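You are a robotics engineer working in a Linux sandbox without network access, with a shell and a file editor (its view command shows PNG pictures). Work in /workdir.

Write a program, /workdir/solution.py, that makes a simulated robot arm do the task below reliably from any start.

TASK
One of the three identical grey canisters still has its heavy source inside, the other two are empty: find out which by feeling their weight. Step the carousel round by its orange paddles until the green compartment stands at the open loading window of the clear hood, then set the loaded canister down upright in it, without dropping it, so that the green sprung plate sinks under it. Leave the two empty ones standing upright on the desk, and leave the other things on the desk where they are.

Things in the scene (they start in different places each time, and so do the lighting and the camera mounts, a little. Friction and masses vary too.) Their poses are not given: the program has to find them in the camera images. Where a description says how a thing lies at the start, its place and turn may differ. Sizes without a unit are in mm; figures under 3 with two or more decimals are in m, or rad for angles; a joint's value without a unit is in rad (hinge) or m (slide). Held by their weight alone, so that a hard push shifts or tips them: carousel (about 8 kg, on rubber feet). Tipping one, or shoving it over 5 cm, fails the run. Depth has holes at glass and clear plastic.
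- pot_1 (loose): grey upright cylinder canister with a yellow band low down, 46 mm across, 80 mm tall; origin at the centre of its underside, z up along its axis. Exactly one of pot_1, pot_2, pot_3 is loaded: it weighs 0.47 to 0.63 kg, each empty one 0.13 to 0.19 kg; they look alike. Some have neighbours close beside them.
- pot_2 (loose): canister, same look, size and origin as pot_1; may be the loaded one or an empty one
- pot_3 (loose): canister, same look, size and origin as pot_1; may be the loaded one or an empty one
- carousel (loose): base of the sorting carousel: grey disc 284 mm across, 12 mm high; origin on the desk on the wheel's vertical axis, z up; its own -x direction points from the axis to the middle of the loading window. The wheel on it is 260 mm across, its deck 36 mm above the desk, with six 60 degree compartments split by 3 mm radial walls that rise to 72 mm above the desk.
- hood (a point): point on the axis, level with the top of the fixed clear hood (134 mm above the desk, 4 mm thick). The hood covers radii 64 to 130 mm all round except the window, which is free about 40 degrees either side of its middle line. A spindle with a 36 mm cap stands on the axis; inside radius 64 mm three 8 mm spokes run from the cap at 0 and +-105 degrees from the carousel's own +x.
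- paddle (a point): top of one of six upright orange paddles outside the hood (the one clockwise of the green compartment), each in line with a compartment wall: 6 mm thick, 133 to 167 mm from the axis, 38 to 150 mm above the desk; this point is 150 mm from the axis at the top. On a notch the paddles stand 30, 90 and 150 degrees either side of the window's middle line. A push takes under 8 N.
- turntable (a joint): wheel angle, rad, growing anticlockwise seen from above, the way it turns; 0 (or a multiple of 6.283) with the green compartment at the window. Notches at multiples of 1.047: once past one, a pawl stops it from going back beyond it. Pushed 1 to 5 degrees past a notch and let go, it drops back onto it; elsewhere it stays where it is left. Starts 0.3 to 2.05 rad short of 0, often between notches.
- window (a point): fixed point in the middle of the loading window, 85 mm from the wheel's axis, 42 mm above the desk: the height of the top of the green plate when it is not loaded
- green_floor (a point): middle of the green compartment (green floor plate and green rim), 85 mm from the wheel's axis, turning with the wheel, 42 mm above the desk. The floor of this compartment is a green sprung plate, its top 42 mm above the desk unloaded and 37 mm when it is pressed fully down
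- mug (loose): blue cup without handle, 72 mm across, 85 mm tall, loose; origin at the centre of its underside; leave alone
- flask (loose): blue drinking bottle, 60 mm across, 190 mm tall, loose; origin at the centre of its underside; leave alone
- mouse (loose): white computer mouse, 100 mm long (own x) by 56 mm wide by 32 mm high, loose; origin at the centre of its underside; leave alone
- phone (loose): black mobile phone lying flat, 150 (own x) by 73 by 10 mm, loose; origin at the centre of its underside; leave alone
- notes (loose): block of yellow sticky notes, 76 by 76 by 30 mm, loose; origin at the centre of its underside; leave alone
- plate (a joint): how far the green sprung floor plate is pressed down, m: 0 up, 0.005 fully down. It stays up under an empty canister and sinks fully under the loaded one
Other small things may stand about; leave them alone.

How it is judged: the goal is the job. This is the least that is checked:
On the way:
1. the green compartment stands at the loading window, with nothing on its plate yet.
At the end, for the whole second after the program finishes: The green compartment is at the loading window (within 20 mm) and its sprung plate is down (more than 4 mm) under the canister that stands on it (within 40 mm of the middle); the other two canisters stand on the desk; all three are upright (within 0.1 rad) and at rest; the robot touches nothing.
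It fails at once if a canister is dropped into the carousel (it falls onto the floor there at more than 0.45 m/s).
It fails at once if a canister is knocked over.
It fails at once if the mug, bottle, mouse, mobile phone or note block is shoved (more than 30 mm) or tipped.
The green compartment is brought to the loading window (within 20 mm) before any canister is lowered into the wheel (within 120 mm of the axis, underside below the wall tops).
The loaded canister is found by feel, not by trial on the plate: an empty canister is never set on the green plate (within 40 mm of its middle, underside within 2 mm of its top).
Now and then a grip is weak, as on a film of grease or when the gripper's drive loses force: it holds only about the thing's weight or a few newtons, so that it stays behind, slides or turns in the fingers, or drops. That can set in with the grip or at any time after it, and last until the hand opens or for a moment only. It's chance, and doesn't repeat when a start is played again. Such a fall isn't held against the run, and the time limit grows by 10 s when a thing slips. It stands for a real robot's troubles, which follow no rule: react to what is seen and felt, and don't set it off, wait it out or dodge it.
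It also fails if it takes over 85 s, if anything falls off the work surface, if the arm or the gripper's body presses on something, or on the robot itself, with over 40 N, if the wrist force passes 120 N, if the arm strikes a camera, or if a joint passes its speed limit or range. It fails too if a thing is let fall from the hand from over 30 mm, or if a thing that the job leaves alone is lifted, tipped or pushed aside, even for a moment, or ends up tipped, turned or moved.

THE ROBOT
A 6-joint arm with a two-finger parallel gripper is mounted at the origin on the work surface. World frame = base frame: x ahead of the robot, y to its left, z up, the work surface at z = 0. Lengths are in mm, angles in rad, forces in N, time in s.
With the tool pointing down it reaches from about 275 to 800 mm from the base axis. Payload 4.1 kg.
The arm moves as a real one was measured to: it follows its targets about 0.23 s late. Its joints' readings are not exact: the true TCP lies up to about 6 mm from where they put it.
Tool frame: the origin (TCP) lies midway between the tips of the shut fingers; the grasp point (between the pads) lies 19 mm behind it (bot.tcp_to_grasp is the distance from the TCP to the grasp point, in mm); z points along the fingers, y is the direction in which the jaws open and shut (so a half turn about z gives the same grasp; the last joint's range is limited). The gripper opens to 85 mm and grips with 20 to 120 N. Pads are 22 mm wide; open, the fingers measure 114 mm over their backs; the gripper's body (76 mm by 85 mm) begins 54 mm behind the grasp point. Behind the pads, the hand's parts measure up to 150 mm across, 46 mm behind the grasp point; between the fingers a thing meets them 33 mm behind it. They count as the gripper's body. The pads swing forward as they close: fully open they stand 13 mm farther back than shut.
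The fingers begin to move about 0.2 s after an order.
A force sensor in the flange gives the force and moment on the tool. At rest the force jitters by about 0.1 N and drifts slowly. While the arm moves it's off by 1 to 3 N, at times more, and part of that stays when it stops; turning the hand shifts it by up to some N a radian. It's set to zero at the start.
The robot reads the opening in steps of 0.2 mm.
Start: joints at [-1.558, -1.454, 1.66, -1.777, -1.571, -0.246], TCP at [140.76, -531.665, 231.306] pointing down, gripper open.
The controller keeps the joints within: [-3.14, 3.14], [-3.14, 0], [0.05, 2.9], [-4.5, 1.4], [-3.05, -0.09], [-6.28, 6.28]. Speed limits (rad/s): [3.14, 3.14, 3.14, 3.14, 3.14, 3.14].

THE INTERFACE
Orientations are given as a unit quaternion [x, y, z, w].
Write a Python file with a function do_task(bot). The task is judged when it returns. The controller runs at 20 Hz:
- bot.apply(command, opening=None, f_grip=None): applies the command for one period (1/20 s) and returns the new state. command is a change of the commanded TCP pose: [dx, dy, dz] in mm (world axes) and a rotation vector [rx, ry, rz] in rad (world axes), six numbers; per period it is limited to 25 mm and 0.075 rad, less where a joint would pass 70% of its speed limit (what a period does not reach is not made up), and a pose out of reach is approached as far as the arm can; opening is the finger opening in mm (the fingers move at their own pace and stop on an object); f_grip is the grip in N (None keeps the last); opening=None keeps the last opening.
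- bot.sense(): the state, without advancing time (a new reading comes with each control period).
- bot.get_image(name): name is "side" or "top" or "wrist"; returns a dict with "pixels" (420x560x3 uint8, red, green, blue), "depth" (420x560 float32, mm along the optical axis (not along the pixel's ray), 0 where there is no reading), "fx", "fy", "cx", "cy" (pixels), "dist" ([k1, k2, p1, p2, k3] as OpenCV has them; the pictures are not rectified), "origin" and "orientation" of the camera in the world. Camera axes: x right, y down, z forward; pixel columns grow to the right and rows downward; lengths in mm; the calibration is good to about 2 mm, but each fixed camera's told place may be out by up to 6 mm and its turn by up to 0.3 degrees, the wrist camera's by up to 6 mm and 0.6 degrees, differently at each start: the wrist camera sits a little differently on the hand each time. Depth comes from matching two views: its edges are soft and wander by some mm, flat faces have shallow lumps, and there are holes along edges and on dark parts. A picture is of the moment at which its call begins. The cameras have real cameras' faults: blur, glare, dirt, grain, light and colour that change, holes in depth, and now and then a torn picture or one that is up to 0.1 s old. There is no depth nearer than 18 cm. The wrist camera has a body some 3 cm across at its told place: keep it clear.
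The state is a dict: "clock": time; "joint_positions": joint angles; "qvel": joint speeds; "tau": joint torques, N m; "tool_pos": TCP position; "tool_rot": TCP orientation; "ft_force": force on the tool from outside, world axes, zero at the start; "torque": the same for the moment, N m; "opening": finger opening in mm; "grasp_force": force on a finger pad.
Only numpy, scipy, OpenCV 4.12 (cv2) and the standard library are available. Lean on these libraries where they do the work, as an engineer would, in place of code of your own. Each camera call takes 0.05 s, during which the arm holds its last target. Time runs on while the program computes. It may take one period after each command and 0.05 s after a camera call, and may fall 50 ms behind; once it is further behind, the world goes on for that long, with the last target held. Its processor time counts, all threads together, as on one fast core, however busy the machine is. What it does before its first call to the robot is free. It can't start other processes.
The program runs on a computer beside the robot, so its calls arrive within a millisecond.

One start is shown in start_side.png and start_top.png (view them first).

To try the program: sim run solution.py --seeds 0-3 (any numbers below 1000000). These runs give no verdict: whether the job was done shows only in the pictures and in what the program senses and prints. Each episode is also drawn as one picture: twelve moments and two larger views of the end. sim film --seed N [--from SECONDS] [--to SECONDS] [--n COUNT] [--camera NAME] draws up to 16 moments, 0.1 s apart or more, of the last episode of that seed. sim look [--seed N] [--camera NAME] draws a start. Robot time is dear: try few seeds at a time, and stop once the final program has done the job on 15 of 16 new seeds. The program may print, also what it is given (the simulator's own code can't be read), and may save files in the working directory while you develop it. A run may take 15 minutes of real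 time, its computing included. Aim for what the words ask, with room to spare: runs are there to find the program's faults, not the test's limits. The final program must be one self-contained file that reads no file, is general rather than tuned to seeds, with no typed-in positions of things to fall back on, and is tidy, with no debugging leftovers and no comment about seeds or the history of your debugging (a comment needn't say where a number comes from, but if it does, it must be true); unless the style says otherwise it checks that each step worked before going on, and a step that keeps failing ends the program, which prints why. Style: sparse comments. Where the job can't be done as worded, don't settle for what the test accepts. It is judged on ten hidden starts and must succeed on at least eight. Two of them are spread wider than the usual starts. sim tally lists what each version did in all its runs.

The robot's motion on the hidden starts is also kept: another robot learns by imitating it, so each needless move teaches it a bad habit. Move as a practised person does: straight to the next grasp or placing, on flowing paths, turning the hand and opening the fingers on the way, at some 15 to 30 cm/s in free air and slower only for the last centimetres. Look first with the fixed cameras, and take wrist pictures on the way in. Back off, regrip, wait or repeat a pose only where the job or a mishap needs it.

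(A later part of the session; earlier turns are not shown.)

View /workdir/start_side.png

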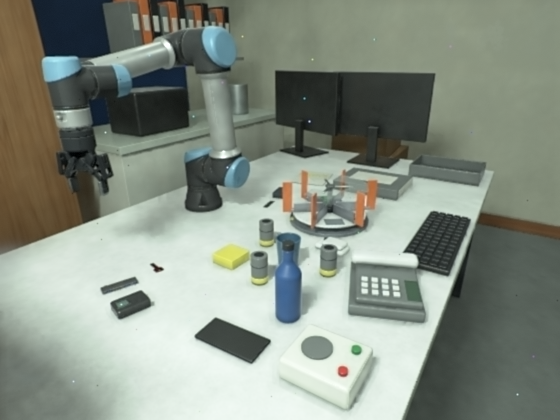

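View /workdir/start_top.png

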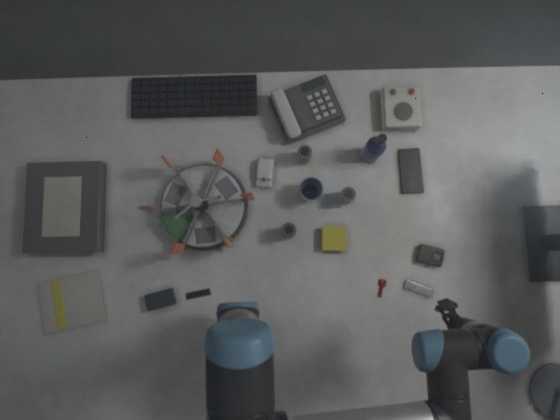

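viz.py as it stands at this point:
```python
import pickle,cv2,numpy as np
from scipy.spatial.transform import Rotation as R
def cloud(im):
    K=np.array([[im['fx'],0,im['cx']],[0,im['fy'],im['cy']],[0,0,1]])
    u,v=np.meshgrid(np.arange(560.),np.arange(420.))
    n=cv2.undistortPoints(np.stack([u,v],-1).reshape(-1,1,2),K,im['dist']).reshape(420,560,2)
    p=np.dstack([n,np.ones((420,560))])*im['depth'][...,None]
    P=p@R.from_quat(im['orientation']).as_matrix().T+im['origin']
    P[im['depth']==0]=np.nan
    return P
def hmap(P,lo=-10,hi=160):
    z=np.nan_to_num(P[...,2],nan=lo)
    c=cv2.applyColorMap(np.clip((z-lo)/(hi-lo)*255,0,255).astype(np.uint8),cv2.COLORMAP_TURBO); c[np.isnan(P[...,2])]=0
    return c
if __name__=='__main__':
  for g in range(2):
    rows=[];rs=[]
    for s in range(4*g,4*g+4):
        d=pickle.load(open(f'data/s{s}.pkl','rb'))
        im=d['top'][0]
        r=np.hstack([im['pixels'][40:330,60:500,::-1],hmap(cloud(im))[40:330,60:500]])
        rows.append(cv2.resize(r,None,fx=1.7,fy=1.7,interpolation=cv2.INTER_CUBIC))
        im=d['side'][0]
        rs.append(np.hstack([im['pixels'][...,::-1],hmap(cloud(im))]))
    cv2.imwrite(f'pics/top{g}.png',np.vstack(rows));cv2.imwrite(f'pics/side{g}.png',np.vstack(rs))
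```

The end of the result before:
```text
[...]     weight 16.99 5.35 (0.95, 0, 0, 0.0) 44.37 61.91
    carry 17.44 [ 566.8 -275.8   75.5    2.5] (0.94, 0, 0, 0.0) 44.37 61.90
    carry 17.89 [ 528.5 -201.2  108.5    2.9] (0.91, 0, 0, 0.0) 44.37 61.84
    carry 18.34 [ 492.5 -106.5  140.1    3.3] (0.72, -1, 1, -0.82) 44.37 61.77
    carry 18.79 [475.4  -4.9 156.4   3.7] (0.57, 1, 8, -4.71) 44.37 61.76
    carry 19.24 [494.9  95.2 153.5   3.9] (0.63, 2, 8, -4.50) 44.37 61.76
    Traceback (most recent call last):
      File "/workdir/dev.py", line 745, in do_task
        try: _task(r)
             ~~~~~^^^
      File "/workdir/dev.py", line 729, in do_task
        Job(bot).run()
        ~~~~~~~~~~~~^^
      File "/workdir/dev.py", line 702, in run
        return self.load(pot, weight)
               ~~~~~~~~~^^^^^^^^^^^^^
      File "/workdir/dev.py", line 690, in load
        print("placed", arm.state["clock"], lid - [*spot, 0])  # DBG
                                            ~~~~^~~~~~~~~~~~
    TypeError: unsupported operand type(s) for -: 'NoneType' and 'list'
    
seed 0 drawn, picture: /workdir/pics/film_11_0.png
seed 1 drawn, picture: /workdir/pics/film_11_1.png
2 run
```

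```bash
cd /workdir; cat > lg.py <<'E'
import pickle,sys,numpy as np
from scipy.spatial.transform import Rotation as R
np.set_printoptions(precision=1,suppress=True,linewidth=200)
log,ims=pickle.load(open(f'data/run{sys.argv[1]}.pkl','rb'))
a,b=float(sys.argv[2]),float(sys.argv[3]);st=int(sys.argv[4]) if len(sys.argv)>4 else 1
for s,c,k in log[::st]:
    if a<=s['clock']<=b:
        x=R.from_quat(s['tool_rot']).apply([1,0,0])
        print('%.2f'%s['clock'],s['tool_pos'],'%.1f'%np.degrees(np.arctan2(x[1],x[0])),'F',s['ft_force'],'%.1f %.1f'%(s['opening'],s['grasp_force']),np.array(c[:3]),'tau %.2f %.2f %.2f'%tuple(s['tau'][1:4]))
E
cat > wi.py <<'E'
from viz import *
import sys
log,ims=pickle.load(open(f'data/run{sys.argv[1]}.pkl','rb'))
a,b=float(sys.argv[2]),float(sys.argv[3]);t=[]
for n,s,im in ims:
    if a<=s['clock']<=b:
        p=im['pixels'][...,::-1].copy();cv2.putText(p,'%.2f'%s['clock'],(5,20),0,.7,(0,0,255),2);t.append(p)
        if len(sys.argv)>4: t.append(hmap(cloud(im)))
t=t[:16]
while len(t)%4:t.append(t[0]*0)
o=np.vstack([np.hstack(t[i:i+4]) for i in range(0,len(t),4)])
cv2.imwrite('pics/wi.png',cv2.resize(o,None,fx=.7,fy=.7,interpolation=cv2.INTER_AREA))
E
python3 lg.py 1 3.2 11.9; python3 lg.py 1 19.3 22; python3 wi.py 1 15 23
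```

View /workdir/pics/film_11_1.png

View /workdir/pics/wi.png

```text
3.24 [425.5  68.6 230.6] 26.5 F [ 0.5 10.3 -1.4] 0.0 0.0 [ 3.3  7.  -3.2] tau -15.10 -21.16 -2.47
3.29 [430.6  79.6 229.9] 28.4 F [ 1.  10.4 -0.5] 0.0 0.0 [ 2.5  5.2 -4.3] tau -16.28 -20.26 -2.48
3.39 [438.8  98.2 226.4] 31.5 F [ 0.8  9.5 -0.1] 0.0 0.0 [ 1.6  3.5 -4.3] tau -20.66 -20.64 -2.42
3.49 [444.1 110.5 222. ] 33.5 F [ 0.1  9.7 -1.3] 0.0 0.0 [ 1.2  1.4 -5.2] tau -20.79 -21.45 -2.39
3.54 [445.9 114.7 219.8] 34.1 F [-1.1  9.9 -0.7] 0.0 0.0 [ 0.8 -0.7 -6.1] tau -19.05 -20.31 -2.52
3.59 [447.4 117.8 217.1] 34.7 F [-0.1 10.2 -0.5] 0.0 0.0 [ 1.3 -1.1 -5.9] tau -18.54 -19.75 -2.55
3.64 [448.7 119.9 213.6] 35.1 F [ 0.3  9.9 -0.5] 0.0 0.0 [ 1.4 -1.2 -5.8] tau -18.45 -20.72 -2.61
3.69 [450.  121.1 209.4] 35.4 F [-0.9  9.8 -0.2] 0.0 0.0 [ 1.4 -1.2 -5.8] tau -18.54 -20.76 -2.54
3.74 [451.3 121.5 204.7] 35.6 F [ 0.3 10.5  0.5] 0.0 0.0 [ 1.4 -1.2 -5.8] tau -18.77 -21.32 -2.51
3.79 [452.6 121.4 199.7] 35.7 F [ 0.2 10.3  0.6] 0.0 0.0 [ 1.4 -1.2 -6.8] tau -19.16 -21.55 -2.51
3.84 [454.  121.  194.3] 35.9 F [-0.6 10.5  0.5] 0.0 0.0 [ 1.  -0.9 -7. ] tau -19.13 -21.28 -2.58
3.89 [455.3 120.3 188.6] 36.0 F [-0.7  9.9  0.8] 0.0 0.0 [ 0.6 -0.5 -7.1] tau -19.47 -21.13 -2.55
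3.94 [456.6 119.6 182.5] 36.0 F [-1.   9.6 -0.9] 0.0 0.0 [ 0.1 -0.1 -7.3] tau -19.97 -21.02 -2.53
3.99 [457.7 118.8 176.1] 36.1 F [-1.3 10.1  0.2] 0.0 0.0 [ 0.   0.  -6.3] tau -20.49 -20.91 -2.52
4.04 [458.6 118.2 169.5] 36.2 F [-0.1 10.7  0.2] 0.0 0.0 [ 0.   0.  -5.3] tau -21.13 -21.35 -2.49
4.09 [459.2 117.8 162.9] 36.2 F [-0.   9.9 -0.3] 0.0 0.0 [ 0.2 -0.3 -4.2] tau -21.71 -21.95 -2.48
4.14 [459.6 117.4 156.6] 36.2 F [-0.  10.9  0.6] 0.0 0.0 [ 0.4 -0.6 -3.2] tau -22.13 -22.36 -2.42
4.19 [459.9 117.1 150.9] 36.3 F [-0.7  9.4 -0.1] 0.0 0.0 [ 0.7 -0.8 -2.1] tau -22.49 -22.67 -2.43
4.24 [460.2 116.8 145.9] 36.4 F [-0.3 10.1 -0.1] 0.0 0.0 [ 0.9 -1.1 -1.1] tau -22.75 -22.87 -2.37
4.29 [460.5 116.3 141.6] 36.6 F [-0.3 10.6  0.3] 0.0 0.0 [ 1.1 -1.4  0. ] tau -22.92 -22.98 -2.43
4.34 [461.  115.7 138.3] 36.9 F [-0.7 10.2 -0.1] 0.0 0.0 [ 1.3 -1.7  0. ] tau -23.05 -22.97 -2.40
4.39 [461.7 114.8 135.9] 37.3 F [-0.7 10.1  0.7] 0.0 0.0 [ 2.1 -2.4  0. ] tau -22.67 -22.38 -2.39
4.44 [462.5 113.7 134.1] 37.8 F [-0.7 10.   0.4] 0.0 0.0 [ 2.6 -2.9  0. ] tau -22.26 -22.48 -2.44
4.49 [463.7 112.3 133. ] 38.5 F [-0.6 11.   0.4] 0.0 0.0 [ 3.2 -3.3  0. ] tau -21.81 -22.19 -2.47
4.54 [465.3 110.5 132.2] 39.4 F [-0.6 10.7  0.5] 0.0 0.0 [ 3.8 -3.7  0. ] tau -21.52 -22.08 -2.50
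4.59 [467.4 108.2 131.7] 40.5 F [-1.4 10.3  0.5] 0.0 0.0 [ 4.4 -4.   0. ] tau -21.39 -22.00 -2.51
4.64 [469.9 105.6 131.3] 41.9 F [-3.4 11.5  1.8] -0.0 1.2 [ 5.1 -4.3  0. ] tau -20.82 -22.64 -3.15
4.69 [472.9 102.7 131.1] 43.5 F [-2.7 10.2  0.7] -0.0 0.9 [ 5.8 -4.6  0. ] tau -20.69 -22.32 -2.87
4.74 [476.6  99.2 131. ] 45.4 F [-3.1 11.1  1.3] -0.0 1.0 [ 6.  -4.3  0. ] tau -21.00 -22.56 -2.97
4.79 [480.8  95.5 130.9] 47.5 F [-4.6 10.6  1.4] -0.0 1.0 [ 6.2 -4.   0. ] tau -21.60 -22.57 -3.02
4.84 [485.5  91.7 130.8] 49.8 F [-4.1 10.9  1. ] -0.0 1.0 [ 6.4 -3.7  0. ] tau -22.30 -22.50 -3.09
4.89 [490.7  87.7 130.8] 52.2 F [-4.8 10.3  0.4] -0.0 1.0 [ 6.6 -3.4  0. ] tau -23.01 -22.42 -3.07
4.94 [496.2  83.7 130.8] 54.7 F [-4.8  9.9  1.4] -0.0 1.0 [ 6.7 -3.1  0. ] tau -23.63 -22.31 -3.10
4.99 [502.1  79.9 130.8] 57.3 F [-5.8  9.8  1.7] -0.0 1.0 [ 6.8 -2.8  0. ] tau -24.30 -22.16 -3.02
5.04 [508.2  76.3 130.8] 60.0 F [-6.5 10.6  1.2] -0.0 1.0 [ 7.  -2.4  0. ] tau -24.96 -22.08 -3.04
5.09 [514.5  72.9 130.9] 62.7 F [-6.2 10.3  1.7] -0.0 1.0 [ 7.1 -2.1  0. ] tau -25.59 -21.96 -2.95
5.14 [521.1  69.8 130.9] 65.4 F [-4.  10.3  0.8] -0.0 0.4 [ 7.2 -1.7  0. ] tau -26.80 -21.80 -2.74
5.19 [527.9  67.  130.9] 68.1 F [-7.3 11.3  3.6] -0.0 4.1 [ 7.2 -1.4  0. ] tau -27.52 -21.15 -2.58
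5.24 [533.9  64.6 130.7] 70.9 F [-27.1  14.4  11.2] -0.0 11.5 [ 7.3 -1.1  0. ] tau -22.70 -25.67 -6.97
5.29 [540.2  62.6 130.7] 73.7 F [-14.7  10.6   6. ] -0.0 7.9 [ 7.3 -0.7  0. ] tau -22.62 -26.09 -5.49
5.34 [547.   60.7 130.5] 76.4 F [-5.4  9.8  1.9] -0.0 3.3 [ 7.4 -0.3  0. ] tau -25.88 -26.81 -4.53
5.39 [554.1  59.1 130.4] 79.2 F [-10.   13.   -2.8] -0.0 0.4 [7.4 0.  0. ] tau -25.39 -29.41 -7.35
5.44 [562.8  57.6 131. ] 81.9 F [-4.1 10.6  0.3] -0.0 0.0 [7.4 0.4 0. ] tau -31.05 -20.01 -2.00
5.49 [570.3  56.7 131.1] 84.7 F [-5.1 10.6 -0. ] 0.0 0.0 [7.3 0.7 0. ] tau -32.18 -21.03 -2.47
5.54 [577.5  56.1 131. ] 87.4 F [-6.9 10.3  2.3] -0.0 1.1 [7.3 1.1 0. ] tau -32.27 -21.67 -3.00
5.59 [584.9  55.9 131. ] 90.2 F [-8.  11.7  1.2] -0.0 1.0 [7.2 1.4 0. ] tau -32.87 -21.42 -2.76
5.64 [592.2  56.1 131.1] 92.9 F [-7.4 10.9  1.3] -0.0 1.0 [7.2 1.8 0. ] tau -33.49 -21.33 -2.82
5.69 [599.6  56.6 131.1] 95.7 F [-9.  10.   1.3] -0.0 1.0 [7.1 2.1 0. ] tau -34.16 -21.16 -2.83
5.74 [606.8  57.5 131.1] 98.5 F [-9.3 10.7  1.9] -0.0 1.0 [7.  2.5 0. ] tau -34.95 -21.24 -2.81
5.79 [614.1  58.7 131.1] 101.2 F [-9.3 10.4  1.6] -0.0 1.0 [6.8 2.8 0. ] tau -35.63 -21.22 -2.78
5.84 [621.2  60.3 131.1] 104.0 F [-9.3  9.6  2.4] -0.0 1.0 [6.7 3.1 0. ] tau -36.46 -21.30 -2.80
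5.89 [628.3  62.2 131.1] 106.7 F [-9.9  9.5  1.3] -0.0 1.0 [6.5 3.4 0. ] tau -37.25 -21.28 -2.84
5.94 [635.3  64.4 131.1] 109.5 F [-10.2   8.7   1.6] -0.0 1.0 [5.8 3.3 0. ] tau -37.91 -21.28 -2.79
5.99 [642.1  67.  131.1] 112.2 F [-11.2   8.    2.3] -0.0 1.0 [5.1 3.1 0. ] tau -39.05 -20.92 -2.79
6.04 [648.6  69.8 131. ] 114.9 F [-9.9  8.1  2.4] -0.0 1.0 [4.4 2.9 0. ] tau -40.14 -20.70 -2.85
6.09 [654.8  72.7 131. ] 117.5 F [-10.1   9.3   1.5] -0.0 0.9 [3.7 2.6 0. ] tau -41.23 -20.50 -2.90
6.14 [660.4  75.6 130.9] 119.9 F [-10.1   9.2   1.6] -0.0 0.9 [2.8 2.  0. ] tau -42.21 -20.40 -2.93
6.19 [665.5  78.5 130.9] 122.1 F [-10.5   9.6   1.1] -0.0 0.9 [1.9 1.5 0. ] tau -43.18 -20.25 -2.97
6.24 [669.9  81.2 130.8] 124.0 F [-10.7   8.9   1.8] -0.0 0.8 [1.  0.8 0. ] tau -44.02 -20.03 -2.97
6.29 [673.6  83.5 130.7] 125.6 F [-10.    8.1   0.7] -0.0 0.8 [0.8 0.6 0. ] tau -44.63 -19.95 -2.93
6.34 [676.7  85.5 130.7] 127.0 F [-9.2  7.7 -0.6] -0.0 0.0 [0.5 0.4 0. ] tau -45.23 -19.78 -2.49
6.39 [679.   87.1 130.7] 128.0 F [-9.1  8.5  0.5] -0.0 0.0 [0.3 0.2 0. ] tau -45.19 -20.12 -2.47
6.44 [680.8  88.3 130.7] 128.9 F [-8.1  8.1  0.1] 0.0 0.0 [0. 0. 0.] tau -45.17 -20.41 -2.53
6.49 [682.1  89.3 130.6] 129.5 F [-8.2  7.1 -0.4] 0.0 0.0 [0. 0. 0.] tau -45.06 -20.62 -2.50
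6.54 [683.   89.9 130.6] 129.9 F [-10.5   7.3   0.5] -0.0 0.9 [0. 0. 0.] tau -44.53 -21.35 -2.93
6.59 [683.6  90.3 130.6] 130.2 F [-12.2   5.8   1.2] -0.0 1.9 [0. 0. 0.] tau -43.86 -21.95 -3.26
6.64 [683.9  90.6 130.6] 130.4 F [-13.7   5.1   2.1] -0.0 2.6 [0. 0. 0.] tau -43.37 -22.46 -3.60
6.69 [684.2  90.8 130.6] 130.6 F [-13.6   5.6   2.2] -0.0 2.3 [0. 0. 0.] tau -43.33 -22.52 -3.50
6.74 [684.4  90.9 130.6] 130.7 F [-13.7   5.2   2. ] -0.0 2.4 [0. 0. 0.] tau -43.28 -22.72 -3.50
6.79 [684.5  91.  130.6] 130.7 F [-13.7   5.3   1.8] -0.0 2.5 [-0.6 -0.5  1.7] tau -43.20 -22.83 -3.52
6.84 [684.5  91.  130.7] 130.7 F [-13.7   5.5   0.6] -0.0 2.4 [-1.3 -1.   3.4] tau -44.54 -23.23 -3.55
6.89 [684.3  90.9 131. ] 130.7 F [-12.    5.3  -3.7] -0.0 1.8 [-1.4 -1.1  5.2] tau -48.15 -24.88 -3.59
6.94 [683.9  90.6 132. ] 130.5 F [-9.7  6.9 -2. ] -0.0 0.8 [-1.4 -1.1  7.1] tau -48.89 -24.79 -2.96
6.99 [683.4  90.2 134.4] 130.2 F [-8.3  7.6 -1. ] -0.0 0.0 [-1.4 -1.1  9. ] tau -47.32 -23.88 -2.38
7.04 [682.6  89.5 138.1] 129.7 F [-8.   8.1 -1.4] -0.0 0.0 [-1.4 -1.1 10.8] tau -46.97 -24.34 -2.36
7.09 [681.6  88.7 143.2] 129.3 F [-8.6  8.3 -1.1] 0.0 0.0 [-1.4 -1.1 12.7] tau -46.96 -25.09 -2.41
7.14 [680.6  87.8 149.8] 128.7 F [-8.6  8.8 -1. ] 0.0 0.0 [-0.7 -0.6 11. ] tau -46.52 -25.53 -2.35
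7.19 [679.5  86.9 158. ] 128.2 F [-8.8  8.2 -1.2] 0.0 0.0 [-0.1 -0.1  9.4] tau -44.55 -24.94 -2.44
7.24 [678.6  86.  167.2] 127.6 F [-9.   7.2 -1.5] 0.0 0.0 [0.  0.  7.5] tau -42.45 -23.94 -2.50
7.29 [677.9  85.3 176.7] 127.2 F [-8.5  6.5 -0.4] 0.0 0.0 [0.  0.  5.6] tau -41.08 -22.65 -2.50
7.34 [677.4  84.8 185.8] 126.9 F [-9.2  7.6  0.2] 0.0 0.0 [0.  0.  3.7] tau -40.22 -21.56 -2.59
7.44 [676.6  84.2 201. ] 126.6 F [-8.9  8.5  1. ] 0.0 0.0 [-1.4 -0.6  1.6] tau -39.03 -19.09 -2.58
7.49 [676.3  84.  206.4] 126.4 F [-8.2  8.   1.1] 0.0 0.0 [-2.8 -1.2 -0.6] tau -40.62 -19.14 -2.66
7.54 [675.6  83.7 210.3] 126.2 F [-8.6  8.2  0.3] 0.0 0.0 [-4.3 -1.8 -0.9] tau -41.78 -18.24 -2.61
7.59 [674.4  83.2 213.1] 125.8 F [-7.9  8.2 -0.2] 0.0 0.0 [-5.7 -2.4 -1.2] tau -42.72 -17.92 -2.61
7.64 [672.3  82.3 214.7] 125.1 F [-7.8  8.   0.6] 6.0 0.0 [-7.1 -3.1 -1.4] tau -43.67 -17.97 -2.59
7.69 [669.3  81.  215.6] 124.0 F [-7.7  8.1  0.2] 13.4 0.0 [-8.5 -3.7 -1.7] tau -43.87 -18.01 -2.61
7.74 [665.1  79.2 215.7] 122.6 F [-7.5  7.8  2. ] 20.7 0.0 [-10.   -4.3  -2. ] tau -43.92 -18.16 -2.53
7.79 [659.8  76.8 215.3] 120.7 F [-7.8  8.2  1.3] 28.3 0.0 [-10.   -4.3  -2. ] tau -43.50 -18.47 -2.55
7.84 [653.3  73.9 214.5] 118.4 F [-7.9 10.4  1.1] 35.7 0.0 [-10.   -4.3  -2. ] tau -42.23 -19.54 -2.50
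7.89 [645.7  70.6 213.3] 115.7 F [-7.1  9.6 -0.1] 43.3 0.0 [-10.   -4.3  -2. ] tau -40.72 -20.55 -2.54
7.94 [637.5  66.9 211.9] 112.8 F [-6.   9.   1.9] 50.6 0.0 [-10.   -4.3  -2. ] tau -39.21 -21.35 -2.45
7.99 [628.6  63.1 210.3] 109.7 F [-7.4 10.1  1.7] 58.0 0.0 [-10.   -4.3  -2. ] tau -37.82 -21.85 -2.51
8.04 [619.4  59.  208.6] 106.4 F [-7.6 10.  -0.7] 65.3 0.0 [-10.   -4.3  -2. ] tau -36.49 -22.21 -2.48
8.09 [610.   54.9 206.8] 103.1 F [-6.7 10.2  0.3] 69.8 0.0 [-10.   -4.3  -2. ] tau -35.16 -22.46 -2.47
8.14 [600.3  50.7 204.9] 99.7 F [-5.9 10.4  0.9] 70.0 0.0 [-10.   -4.3  -2. ] tau -34.06 -22.64 -2.47
8.19 [590.6  46.5 203. ] 96.3 F [-5.8 11.9 -0.9] 70.0 0.0 [-10.   -4.3  -2.1] tau -33.02 -22.69 -2.45
8.24 [580.7  42.2 201.1] 92.8 F [-6.2 11.  -0.6] 70.0 0.0 [-9.9 -4.3 -3. ] tau -31.85 -22.66 -2.50
8.29 [570.8  37.9 199. ] 89.4 F [-6.5 11.2  1.5] 70.0 0.0 [-9.9 -4.2 -4. ] tau -30.41 -22.20 -2.47
8.34 [560.9  33.6 196.7] 85.9 F [-5.2  9.7 -0.1] 70.0 0.0 [-9.8 -4.2 -5. ] tau -28.95 -21.74 -2.53
8.39 [551.   29.3 194. ] 82.4 F [-4.7 10.4  0.9] 70.0 0.0 [-8.4 -3.6 -5.9] tau -27.40 -21.40 -2.51
8.44 [541.2  25.1 190.6] 79.0 F [-4.7 11.   0.2] 70.0 0.0 [-7.  -3.  -6.8] tau -25.35 -21.72 -2.57
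8.49 [531.8  21.1 186.5] 75.7 F [-3.6 11.1 -0.5] 70.0 0.0 [-5.6 -2.4 -7.7] tau -23.39 -22.13 -2.60
8.54 [523.   17.3 181.6] 72.6 F [-4.2 11.5 -0.2] 70.0 0.0 [-4.1 -1.8 -7.4] tau -21.73 -22.49 -2.64
8.59 [515.1  13.9 176. ] 69.8 F [-4.2 11.8  0.2] 70.0 0.0 [-2.8 -1.2 -6.1] tau -20.88 -23.23 -2.56
8.64 [508.2  11.1 169.8] 67.4 F [-4.3 10.6  0.1] 70.0 0.0 [-1.4 -0.6 -4.8] tau -20.67 -24.26 -2.52
8.69 [502.3   8.7 163.5] 65.3 F [-3.9 10.6 -0.7] 70.0 0.0 [ 0.   0.  -3.6] tau -20.78 -25.07 -2.48
8.79 [494.3   5.6 152.2] 62.6 F [-2.8 10.6 -0.4] 70.0 0.0 [ 0.6 -0.4 -3.2] tau -22.64 -26.00 -2.45
8.84 [491.9   4.6 147.9] 61.7 F [-2.5 10.   0.7] 70.0 0.0 [ 1.1 -0.7 -2.8] tau -21.75 -24.30 -2.48
8.89 [490.4   3.9 144.3] 61.2 F [-3.4 10.4 -0.1] 70.0 0.0 [ 1.5 -1.  -2.5] tau -21.51 -23.51 -2.45
8.94 [489.7   3.2 141. ] 60.8 F [-3.5 10.9 -0.4] 70.0 0.0 [ 1.5 -1.  -3.6] tau -21.66 -23.02 -2.52
8.99 [489.7   2.5 137.8] 60.5 F [-2.8 10.9  0.2] 70.0 0.0 [ 1.5 -1.  -4.6] tau -21.91 -22.02 -2.58
9.04 [490.1   1.8 134.6] 60.3 F [-2.5 10.7  0.1] 70.0 0.0 [ 1.5 -1.  -5.6] tau -21.54 -21.10 -2.57
9.09 [490.9   0.9 131.1] 60.2 F [-3.  10.7  0.3] 70.0 0.0 [ 1.5 -1.  -6.7] tau -21.55 -20.36 -2.55
9.14 [491.9   0.  127. ] 60.1 F [-2.8 11.2  1.3] 70.0 0.0 [ 1.  -0.6 -6.9] tau -21.73 -19.77 -2.56
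9.19 [493.1  -0.9 122.3] 60.1 F [-2.5 10.9  1.7] 70.0 0.0 [ 0.4 -0.3 -7.2] tau -22.52 -19.30 -2.58
9.24 [494.3  -1.7 117. ] 60.1 F [-2.2 11.1  1. ] 70.0 0.0 [ 0.   0.  -7.3] tau -23.38 -19.03 -2.57
9.29 [495.3  -2.5 111. ] 60.0 F [-2.1 12.   0.9] 70.0 0.0 [ 0.   0.  -7.3] tau -24.09 -18.82 -2.54
9.34 [496.1  -3.  104.7] 60.0 F [-3.  10.1  0.8] 70.0 0.0 [ 0.   0.  -7.3] tau -24.51 -18.98 -2.52
9.39 [496.6  -3.4  98. ] 60.0 F [-3.1 10.7 -0.2] 70.0 0.0 [ 0.   0.  -6.3] tau -24.88 -19.14 -2.49
9.44 [497.   -3.7  91.2] 60.0 F [-2.8 10.8  1.3] 70.0 0.0 [ 0.   0.  -5.2] tau -25.62 -19.47 -2.47
9.49 [497.3  -3.8  84.4] 60.0 F [-2.8 11.4 -0.5] 70.0 0.0 [ 0.   0.  -4.2] tau -26.48 -19.74 -2.41
9.54 [497.4  -4.   78. ] 60.0 F [-2.6 11.3  0.3] 70.0 0.0 [ 0.   0.  -3.1] tau -27.23 -19.94 -2.45
9.59 [497.4  -4.   72.2] 60.0 F [-2.7 11.2  0.6] 70.0 0.0 [ 0.   0.  -2.1] tau -27.91 -19.98 -2.37
9.64 [497.4  -4.   67.1] 60.0 F [-2.7 10.4 -0.3] 70.0 0.0 [ 0.  0. -1.] tau -28.34 -19.93 -2.36
9.69 [497.4  -4.   62.8] 60.0 F [-1.8 11.2  0.5] 70.0 0.0 [0. 0. 0.] tau -28.69 -19.92 -2.40
9.74 [497.4  -4.1  59.5] 60.0 F [-2.4 10.6  0.7] 70.0 0.0 [0. 0. 0.] tau -28.98 -19.77 -2.41
9.79 [497.4  -4.1  57.1] 60.0 F [-3.  10.1  0.6] 70.0 0.0 [0. 0. 0.] tau -28.37 -19.34 -2.41
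9.84 [497.4  -4.1  55.4] 60.0 F [-2.6 10.6  0.4] 70.0 0.0 [0. 0. 0.] tau -28.31 -19.17 -2.46
9.89 [497.3  -4.1  54.2] 60.0 F [-2.7 10.7 -0. ] 70.0 0.0 [0. 0. 0.] tau -27.85 -18.83 -2.47
9.94 [497.3  -4.1  53.4] 60.0 F [-2.9 10.7  0. ] 70.0 0.0 [0. 0. 0.] tau -27.55 -18.52 -2.47
9.99 [497.4  -4.1  52.8] 60.0 F [-3.  10.6 -0.3] 70.0 0.0 [0. 0. 0.] tau -27.32 -18.40 -2.48
10.04 [497.4  -4.1  52.5] 60.0 F [-2.3 10.4  0.4] 70.0 0.0 [0. 0. 0.] tau -27.17 -18.28 -2.48
10.09 [497.4  -4.1  52.3] 60.0 F [-2.3 10.7  0.4] 70.0 0.0 [0. 0. 0.] tau -27.11 -18.19 -2.51
10.14 [497.4  -4.1  52.1] 60.0 F [-2.3 10.4  0.6] 70.0 0.0 [0. 0. 0.] tau -27.04 -18.12 -2.50
10.19 [497.4  -4.1  52. ] 60.0 F [-2.2 10.9  0.6] 70.0 0.0 [0. 0. 0.] tau -26.93 -18.09 -2.49
10.24 [497.4  -4.1  52. ] 60.0 F [-2.2 10.6  0.5] 64.2 0.0 [0. 0. 0.] tau -26.92 -18.05 -2.51
10.29 [497.4  -4.1  51.9] 60.0 F [-2.1 10.5  0.4] 57.1 0.0 [0. 0. 0.] tau -26.92 -18.09 -2.46
10.34 [497.4  -4.1  51.9] 60.0 F [-2.2 10.7  0.4] 49.5 0.0 [0. 0. 0.] tau -26.92 -18.05 -2.50
10.39 [497.6  -4.1  52.2] 60.0 F [-3.4 11.6  2.2] 44.4 61.3 [0. 0. 0.] tau -17.98 -13.39 -1.41
10.44 [497.6  -4.1  52.2] 60.0 F [-2.9 11.2  5.2] 44.4 61.7 [0. 0. 0.] tau -24.56 -16.48 -2.13
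10.54 [497.6  -4.1  52.1] 60.0 F [-3.2 11.2  5.3] 44.4 61.7 [0.  0.  0.9] tau -24.69 -16.54 -2.09
10.59 [497.6  -4.1  52.2] 60.0 F [-2.2 10.8  2.6] 44.4 61.5 [0.  0.  1.7] tau -25.87 -17.01 -2.03
10.64 [497.5  -4.1  52.3] 60.0 F [-2.5 10.5 -1.3] 44.4 61.2 [0.  0.  1.7] tau -28.37 -19.01 -2.53
10.69 [497.3  -4.   52.6] 60.0 F [-2.7 10.5 -1.7] 44.4 61.2 [0.  0.  1.7] tau -28.71 -19.50 -2.67
10.74 [497.2  -4.   53.5] 60.0 F [-2.2 10.6 -1.6] 44.4 61.2 [0.  0.  1.7] tau -28.28 -19.25 -2.64
10.79 [497.2  -4.   54.6] 60.0 F [-2.5 11.  -1.4] 44.4 61.2 [0.  0.  1.7] tau -28.03 -19.05 -2.63
10.84 [497.3  -4.   55.9] 60.0 F [-2.6 11.2 -1.7] 44.4 61.2 [0.  0.  1.7] tau -27.83 -19.00 -2.65
10.89 [497.3  -4.   57.4] 60.0 F [-2.4 11.  -2. ] 44.4 61.2 [0.  0.  0.9] tau -27.60 -19.01 -2.66
10.94 [497.3  -4.   58.9] 60.0 F [-2.5 11.2 -1.6] 44.4 61.2 [0. 0. 0.] tau -27.00 -18.81 -2.66
10.99 [497.3  -4.1  60.2] 60.0 F [-2.2 10.7 -1.7] 44.4 61.2 [0. 0. 0.] tau -26.50 -18.49 -2.70
11.04 [497.3  -4.1  61.3] 60.0 F [-2.8 10.7 -1.8] 44.4 61.2 [0. 0. 0.] tau -26.46 -18.59 -2.66
11.09 [497.3  -4.1  62.1] 60.0 F [-2.8 10.7 -1.9] 44.4 61.2 [0. 0. 0.] tau -26.61 -18.68 -2.74
11.14 [497.3  -4.   62.6] 60.0 F [-2.4 10.8 -2.4] 44.4 61.2 [0. 0. 0.] tau -26.72 -18.84 -2.71
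11.19 [497.3  -4.   63. ] 60.0 F [-2.6 10.9 -1.7] 44.4 61.2 [0. 0. 0.] tau -26.86 -18.93 -2.67
11.24 [497.3  -4.   63.2] 60.0 F [-2.8 10.7 -2.2] 44.4 61.2 [0. 0. 0.] tau -27.01 -19.01 -2.67
11.29 [497.3  -4.   63.4] 60.0 F [-2.4 10.3 -2. ] 44.4 61.2 [0. 0. 0.] tau -27.06 -19.01 -2.63
11.34 [497.3  -4.   63.5] 60.0 F [-2.7 10.5 -2.2] 44.4 61.2 [0. 0. 0.] tau -27.06 -19.07 -2.62
11.39 [497.3  -4.   63.6] 60.0 F [-2.2 10.5 -2.1] 44.4 61.2 [0. 0. 0.] tau -27.15 -19.10 -2.66
11.49 [497.3  -4.   63.6] 60.0 F [-2.4 10.4 -2.1] 44.4 61.2 [ 0.   0.  -0.3] tau -27.17 -19.11 -2.65
11.54 [497.3  -4.   63.6] 60.0 F [-2.6 10.6 -2. ] 44.4 61.2 [ 0.   0.  -0.7] tau -27.04 -18.98 -2.68
11.59 [497.3  -4.   63.6] 60.0 F [-2.6 10.3 -1.9] 44.4 61.2 [ 0.  0. -1.] tau -26.82 -18.93 -2.67
11.64 [497.3  -4.1  63.3] 60.0 F [-2.4 10.3 -1.9] 44.4 61.2 [ 0.   0.  -1.4] tau -26.67 -18.81 -2.67
11.69 [497.3  -4.1  62.9] 60.0 F [-2.8 10.4 -2.1] 44.4 61.2 [ 0.   0.  -1.7] tau -26.54 -18.71 -2.71
11.74 [497.3  -4.   62.2] 60.0 F [-2.2 10.6 -1.6] 44.4 61.2 [ 0.   0.  -1.7] tau -26.49 -18.65 -2.72
11.79 [497.3  -4.1  61.2] 60.0 F [-2.6 10.7 -1.5] 44.4 61.2 [ 0.   0.  -1.7] tau -26.65 -18.70 -2.71
11.84 [497.3  -4.   60. ] 60.0 F [-2.8  9.9 -0.7] 44.4 61.2 [ 0.   0.  -1.4] tau -26.84 -18.81 -2.66
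11.89 [497.3  -4.   58.7] 60.0 F [-2.3 11.1 -1. ] 44.4 61.2 [ 0.  0. -1.] tau -27.22 -18.88 -2.68
19.34 [504.5 114.1 150.1] -134.5 F [-5.3  0.7 -5.4] 44.4 61.8 [ 3.6  4.4 -4.8] tau -31.66 -20.87 -2.85
19.39 [508.4 121.3 148.1] -134.3 F [-4.9 -1.6 -4.9] 44.4 61.8 [ 2.5  2.9 -5.7] tau -29.54 -21.24 -3.01
19.44 [511.9 127.4 145.6] -134.1 F [-5.2 -0.8 -4.2] 44.4 61.8 [ 1.3  1.4 -6.7] tau -29.32 -20.59 -3.05
19.49 [515.  132.4 142.2] -134.0 F [-5.6 -0.2 -3.8] 44.4 61.8 [ 0.   0.  -6.8] tau -30.06 -19.87 -3.05
19.54 [517.7 136.5 138. ] -134.0 F [-5.4 -0.9 -4.3] 44.4 61.8 [ 0.   0.  -5.9] tau -31.28 -19.63 -2.97
19.59 [519.7 139.4 133.1] -133.9 F [-5.7 -0.4 -4.5] 44.4 61.8 [ 0.  0. -5.] tau -32.22 -20.55 -2.97
19.64 [521.  141.6 127.7] -133.9 F [-6.5 -0.9 -4.1] 44.4 61.8 [ 0.   0.  -4.2] tau -32.90 -21.68 -2.95
19.69 [521.9 143.  122.3] -133.9 F [-6.2 -0.9 -4.4] 44.4 61.8 [ 0.   0.  -3.3] tau -33.35 -22.24 -2.94
19.74 [522.6 144.  117.3] -133.9 F [-5.5 -1.2 -4.9] 44.4 61.8 [ 0.   0.  -2.4] tau -33.76 -22.85 -2.98
19.79 [523.  144.6 112.6] -133.9 F [-4.6 -1.3 -4.9] 44.4 61.8 [ 0.   0.  -1.6] tau -34.01 -23.23 -2.92
19.84 [523.3 145.1 108.6] -133.9 F [-5.2 -1.  -5.2] 44.4 61.8 [ 0.   0.  -1.6] tau -34.24 -23.39 -2.89
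19.89 [523.4 145.4 105.2] -133.9 F [-5.4  0.1 -4.9] 44.4 61.8 [ 0.   0.  -1.3] tau -34.03 -23.23 -2.94
19.94 [523.5 145.6 102.4] -133.9 F [-5.4 -0.6 -4.8] 44.4 61.8 [ 0.   0.  -1.1] tau -33.84 -22.94 -2.94
19.99 [523.6 145.7 100. ] -133.9 F [-5.7 -0.8 -5. ] 44.4 61.8 [ 0.   0.  -0.9] tau -33.71 -22.71 -2.96
20.04 [523.7 145.8  98. ] -133.9 F [-6.1 -0.4 -4.9] 44.4 61.8 [ 0.   0.  -0.7] tau -33.63 -22.83 -2.98
20.09 [523.7 145.8  96.3] -133.9 F [-5.7 -0.3 -5.4] 44.4 61.8 [ 0.   0.  -0.4] tau -33.58 -22.66 -2.95
20.14 [523.7 145.8  95. ] -133.9 F [-6.2 -0.2 -2. ] 44.4 62.0 [ 0.   0.  -0.2] tau -33.22 -22.20 -2.93
20.19 [523.8 145.8  94. ] -133.9 F [-6.2 -0.7 -1.1] 44.4 62.1 [0. 0. 0.] tau -31.58 -21.06 -2.80
20.24 [523.8 145.8  93.3] -133.9 F [-6.5 -1.  -1.6] 44.4 62.1 [0. 0. 0.] tau -31.68 -21.20 -2.83
20.29 [523.8 145.9  92.6] -133.9 F [-6.2 -0.8 -1.6] 44.4 62.1 [0. 0. 0.] tau -31.54 -21.12 -2.85
20.34 [523.9 145.8  92.2] -133.9 F [-6.2 -0.7 -1.5] 44.4 62.1 [0. 0. 0.] tau -31.39 -20.98 -2.83
20.39 [523.9 145.9  92. ] -133.9 F [-6.  -0.9 -1.1] 44.4 62.1 [0. 0. 0.] tau -31.30 -20.93 -2.85
20.44 [523.9 145.8  91.8] -133.9 F [-6.  -0.8 -1.4] 44.4 62.1 [0. 0. 0.] tau -31.20 -20.88 -2.87
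20.49 [523.9 145.8  91.7] -133.9 F [-6.1 -1.  -1.3] 44.4 62.1 [0. 0. 0.] tau -31.16 -20.79 -2.83
20.54 [523.9 145.8  91.6] -133.9 F [-6.1 -1.  -1. ] 44.4 62.1 [0. 0. 0.] tau -31.11 -20.77 -2.87
20.59 [524.  145.9  91.6] -133.9 F [-5.2 -1.   0.7] 50.2 0.0 [0. 0. 0.] tau -30.18 -19.57 -2.42
20.64 [524.  145.9  91.6] -133.9 F [-5.3 -0.8  0.4] 57.5 0.0 [0.  0.  1.9] tau -30.29 -19.74 -2.45
20.69 [524.  145.9  91.7] -133.9 F [-5.6 -1.2  0.4] 60.0 0.0 [0.  0.  3.8] tau -31.27 -20.39 -2.50
20.74 [524.  145.9  92.2] -133.9 F [-5.7 -0.9  0.1] 60.0 0.0 [0.  0.  5.7] tau -32.12 -21.20 -2.39
20.79 [523.9 145.9  93.6] -133.9 F [-5.6 -0.4  0. ] 60.0 0.0 [0.  0.  7.6] tau -32.83 -21.80 -2.36
20.84 [523.9 145.9  96.1] -133.9 F [-5.3 -0.9 -1. ] 60.0 0.0 [0.  0.  9.5] tau -33.21 -22.34 -2.39
20.89 [523.9 145.9 100. ] -133.9 F [-6.  -2.  -1.2] 60.0 0.0 [ 0.   0.  11.4] tau -33.34 -22.83 -2.35
20.94 [524.  145.9 105.4] -133.9 F [-5.6 -0.4 -1.6] 60.0 0.0 [ 0.   0.  13.4] tau -33.21 -23.37 -2.29
20.99 [524.1 145.9 112.5] -133.9 F [-5.4 -0.4 -1.8] 60.0 0.0 [ 0.   0.  11.4] tau -32.88 -23.64 -2.28
21.04 [524.3 145.9 121.2] -133.9 F [-5.7 -1.  -0.4] 60.0 0.0 [0.  0.  9.5] tau -31.18 -22.70 -2.39
21.09 [524.6 145.9 130.8] -133.9 F [-5.4 -1.2 -0.6] 60.0 0.0 [0.  0.  7.6] tau -29.32 -21.47 -2.49
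21.14 [524.7 145.9 140.6] -133.9 F [-5.5 -0.3 -1.5] 60.0 0.0 [0.  0.  5.7] tau -27.83 -20.43 -2.53
21.19 [524.9 145.9 150. ] -133.9 F [-5.8 -0.2 -0.9] 60.0 0.0 [0.  0.  3.8] tau -26.80 -19.66 -2.61
21.24 [524.9 145.9 158.5] -133.9 F [-5.8 -0.8 -0.4] 60.0 0.0 [0.  0.  1.9] tau -26.04 -19.10 -2.64
21.29 [524.8 145.9 165.8] -133.9 F [-4.9 -0.   0.2] 60.0 0.0 [0. 0. 0.] tau -25.60 -18.69 -2.70
21.34 [524.7 145.9 171.6] -133.9 F [-5.5 -0.5  0.3] 60.0 0.0 [0. 0. 0.] tau -25.38 -18.51 -2.68
21.39 [524.6 145.9 175.9] -133.9 F [-5.9 -0.5  0.4] 60.0 0.0 [0. 0. 0.] tau -25.78 -19.11 -2.65
```

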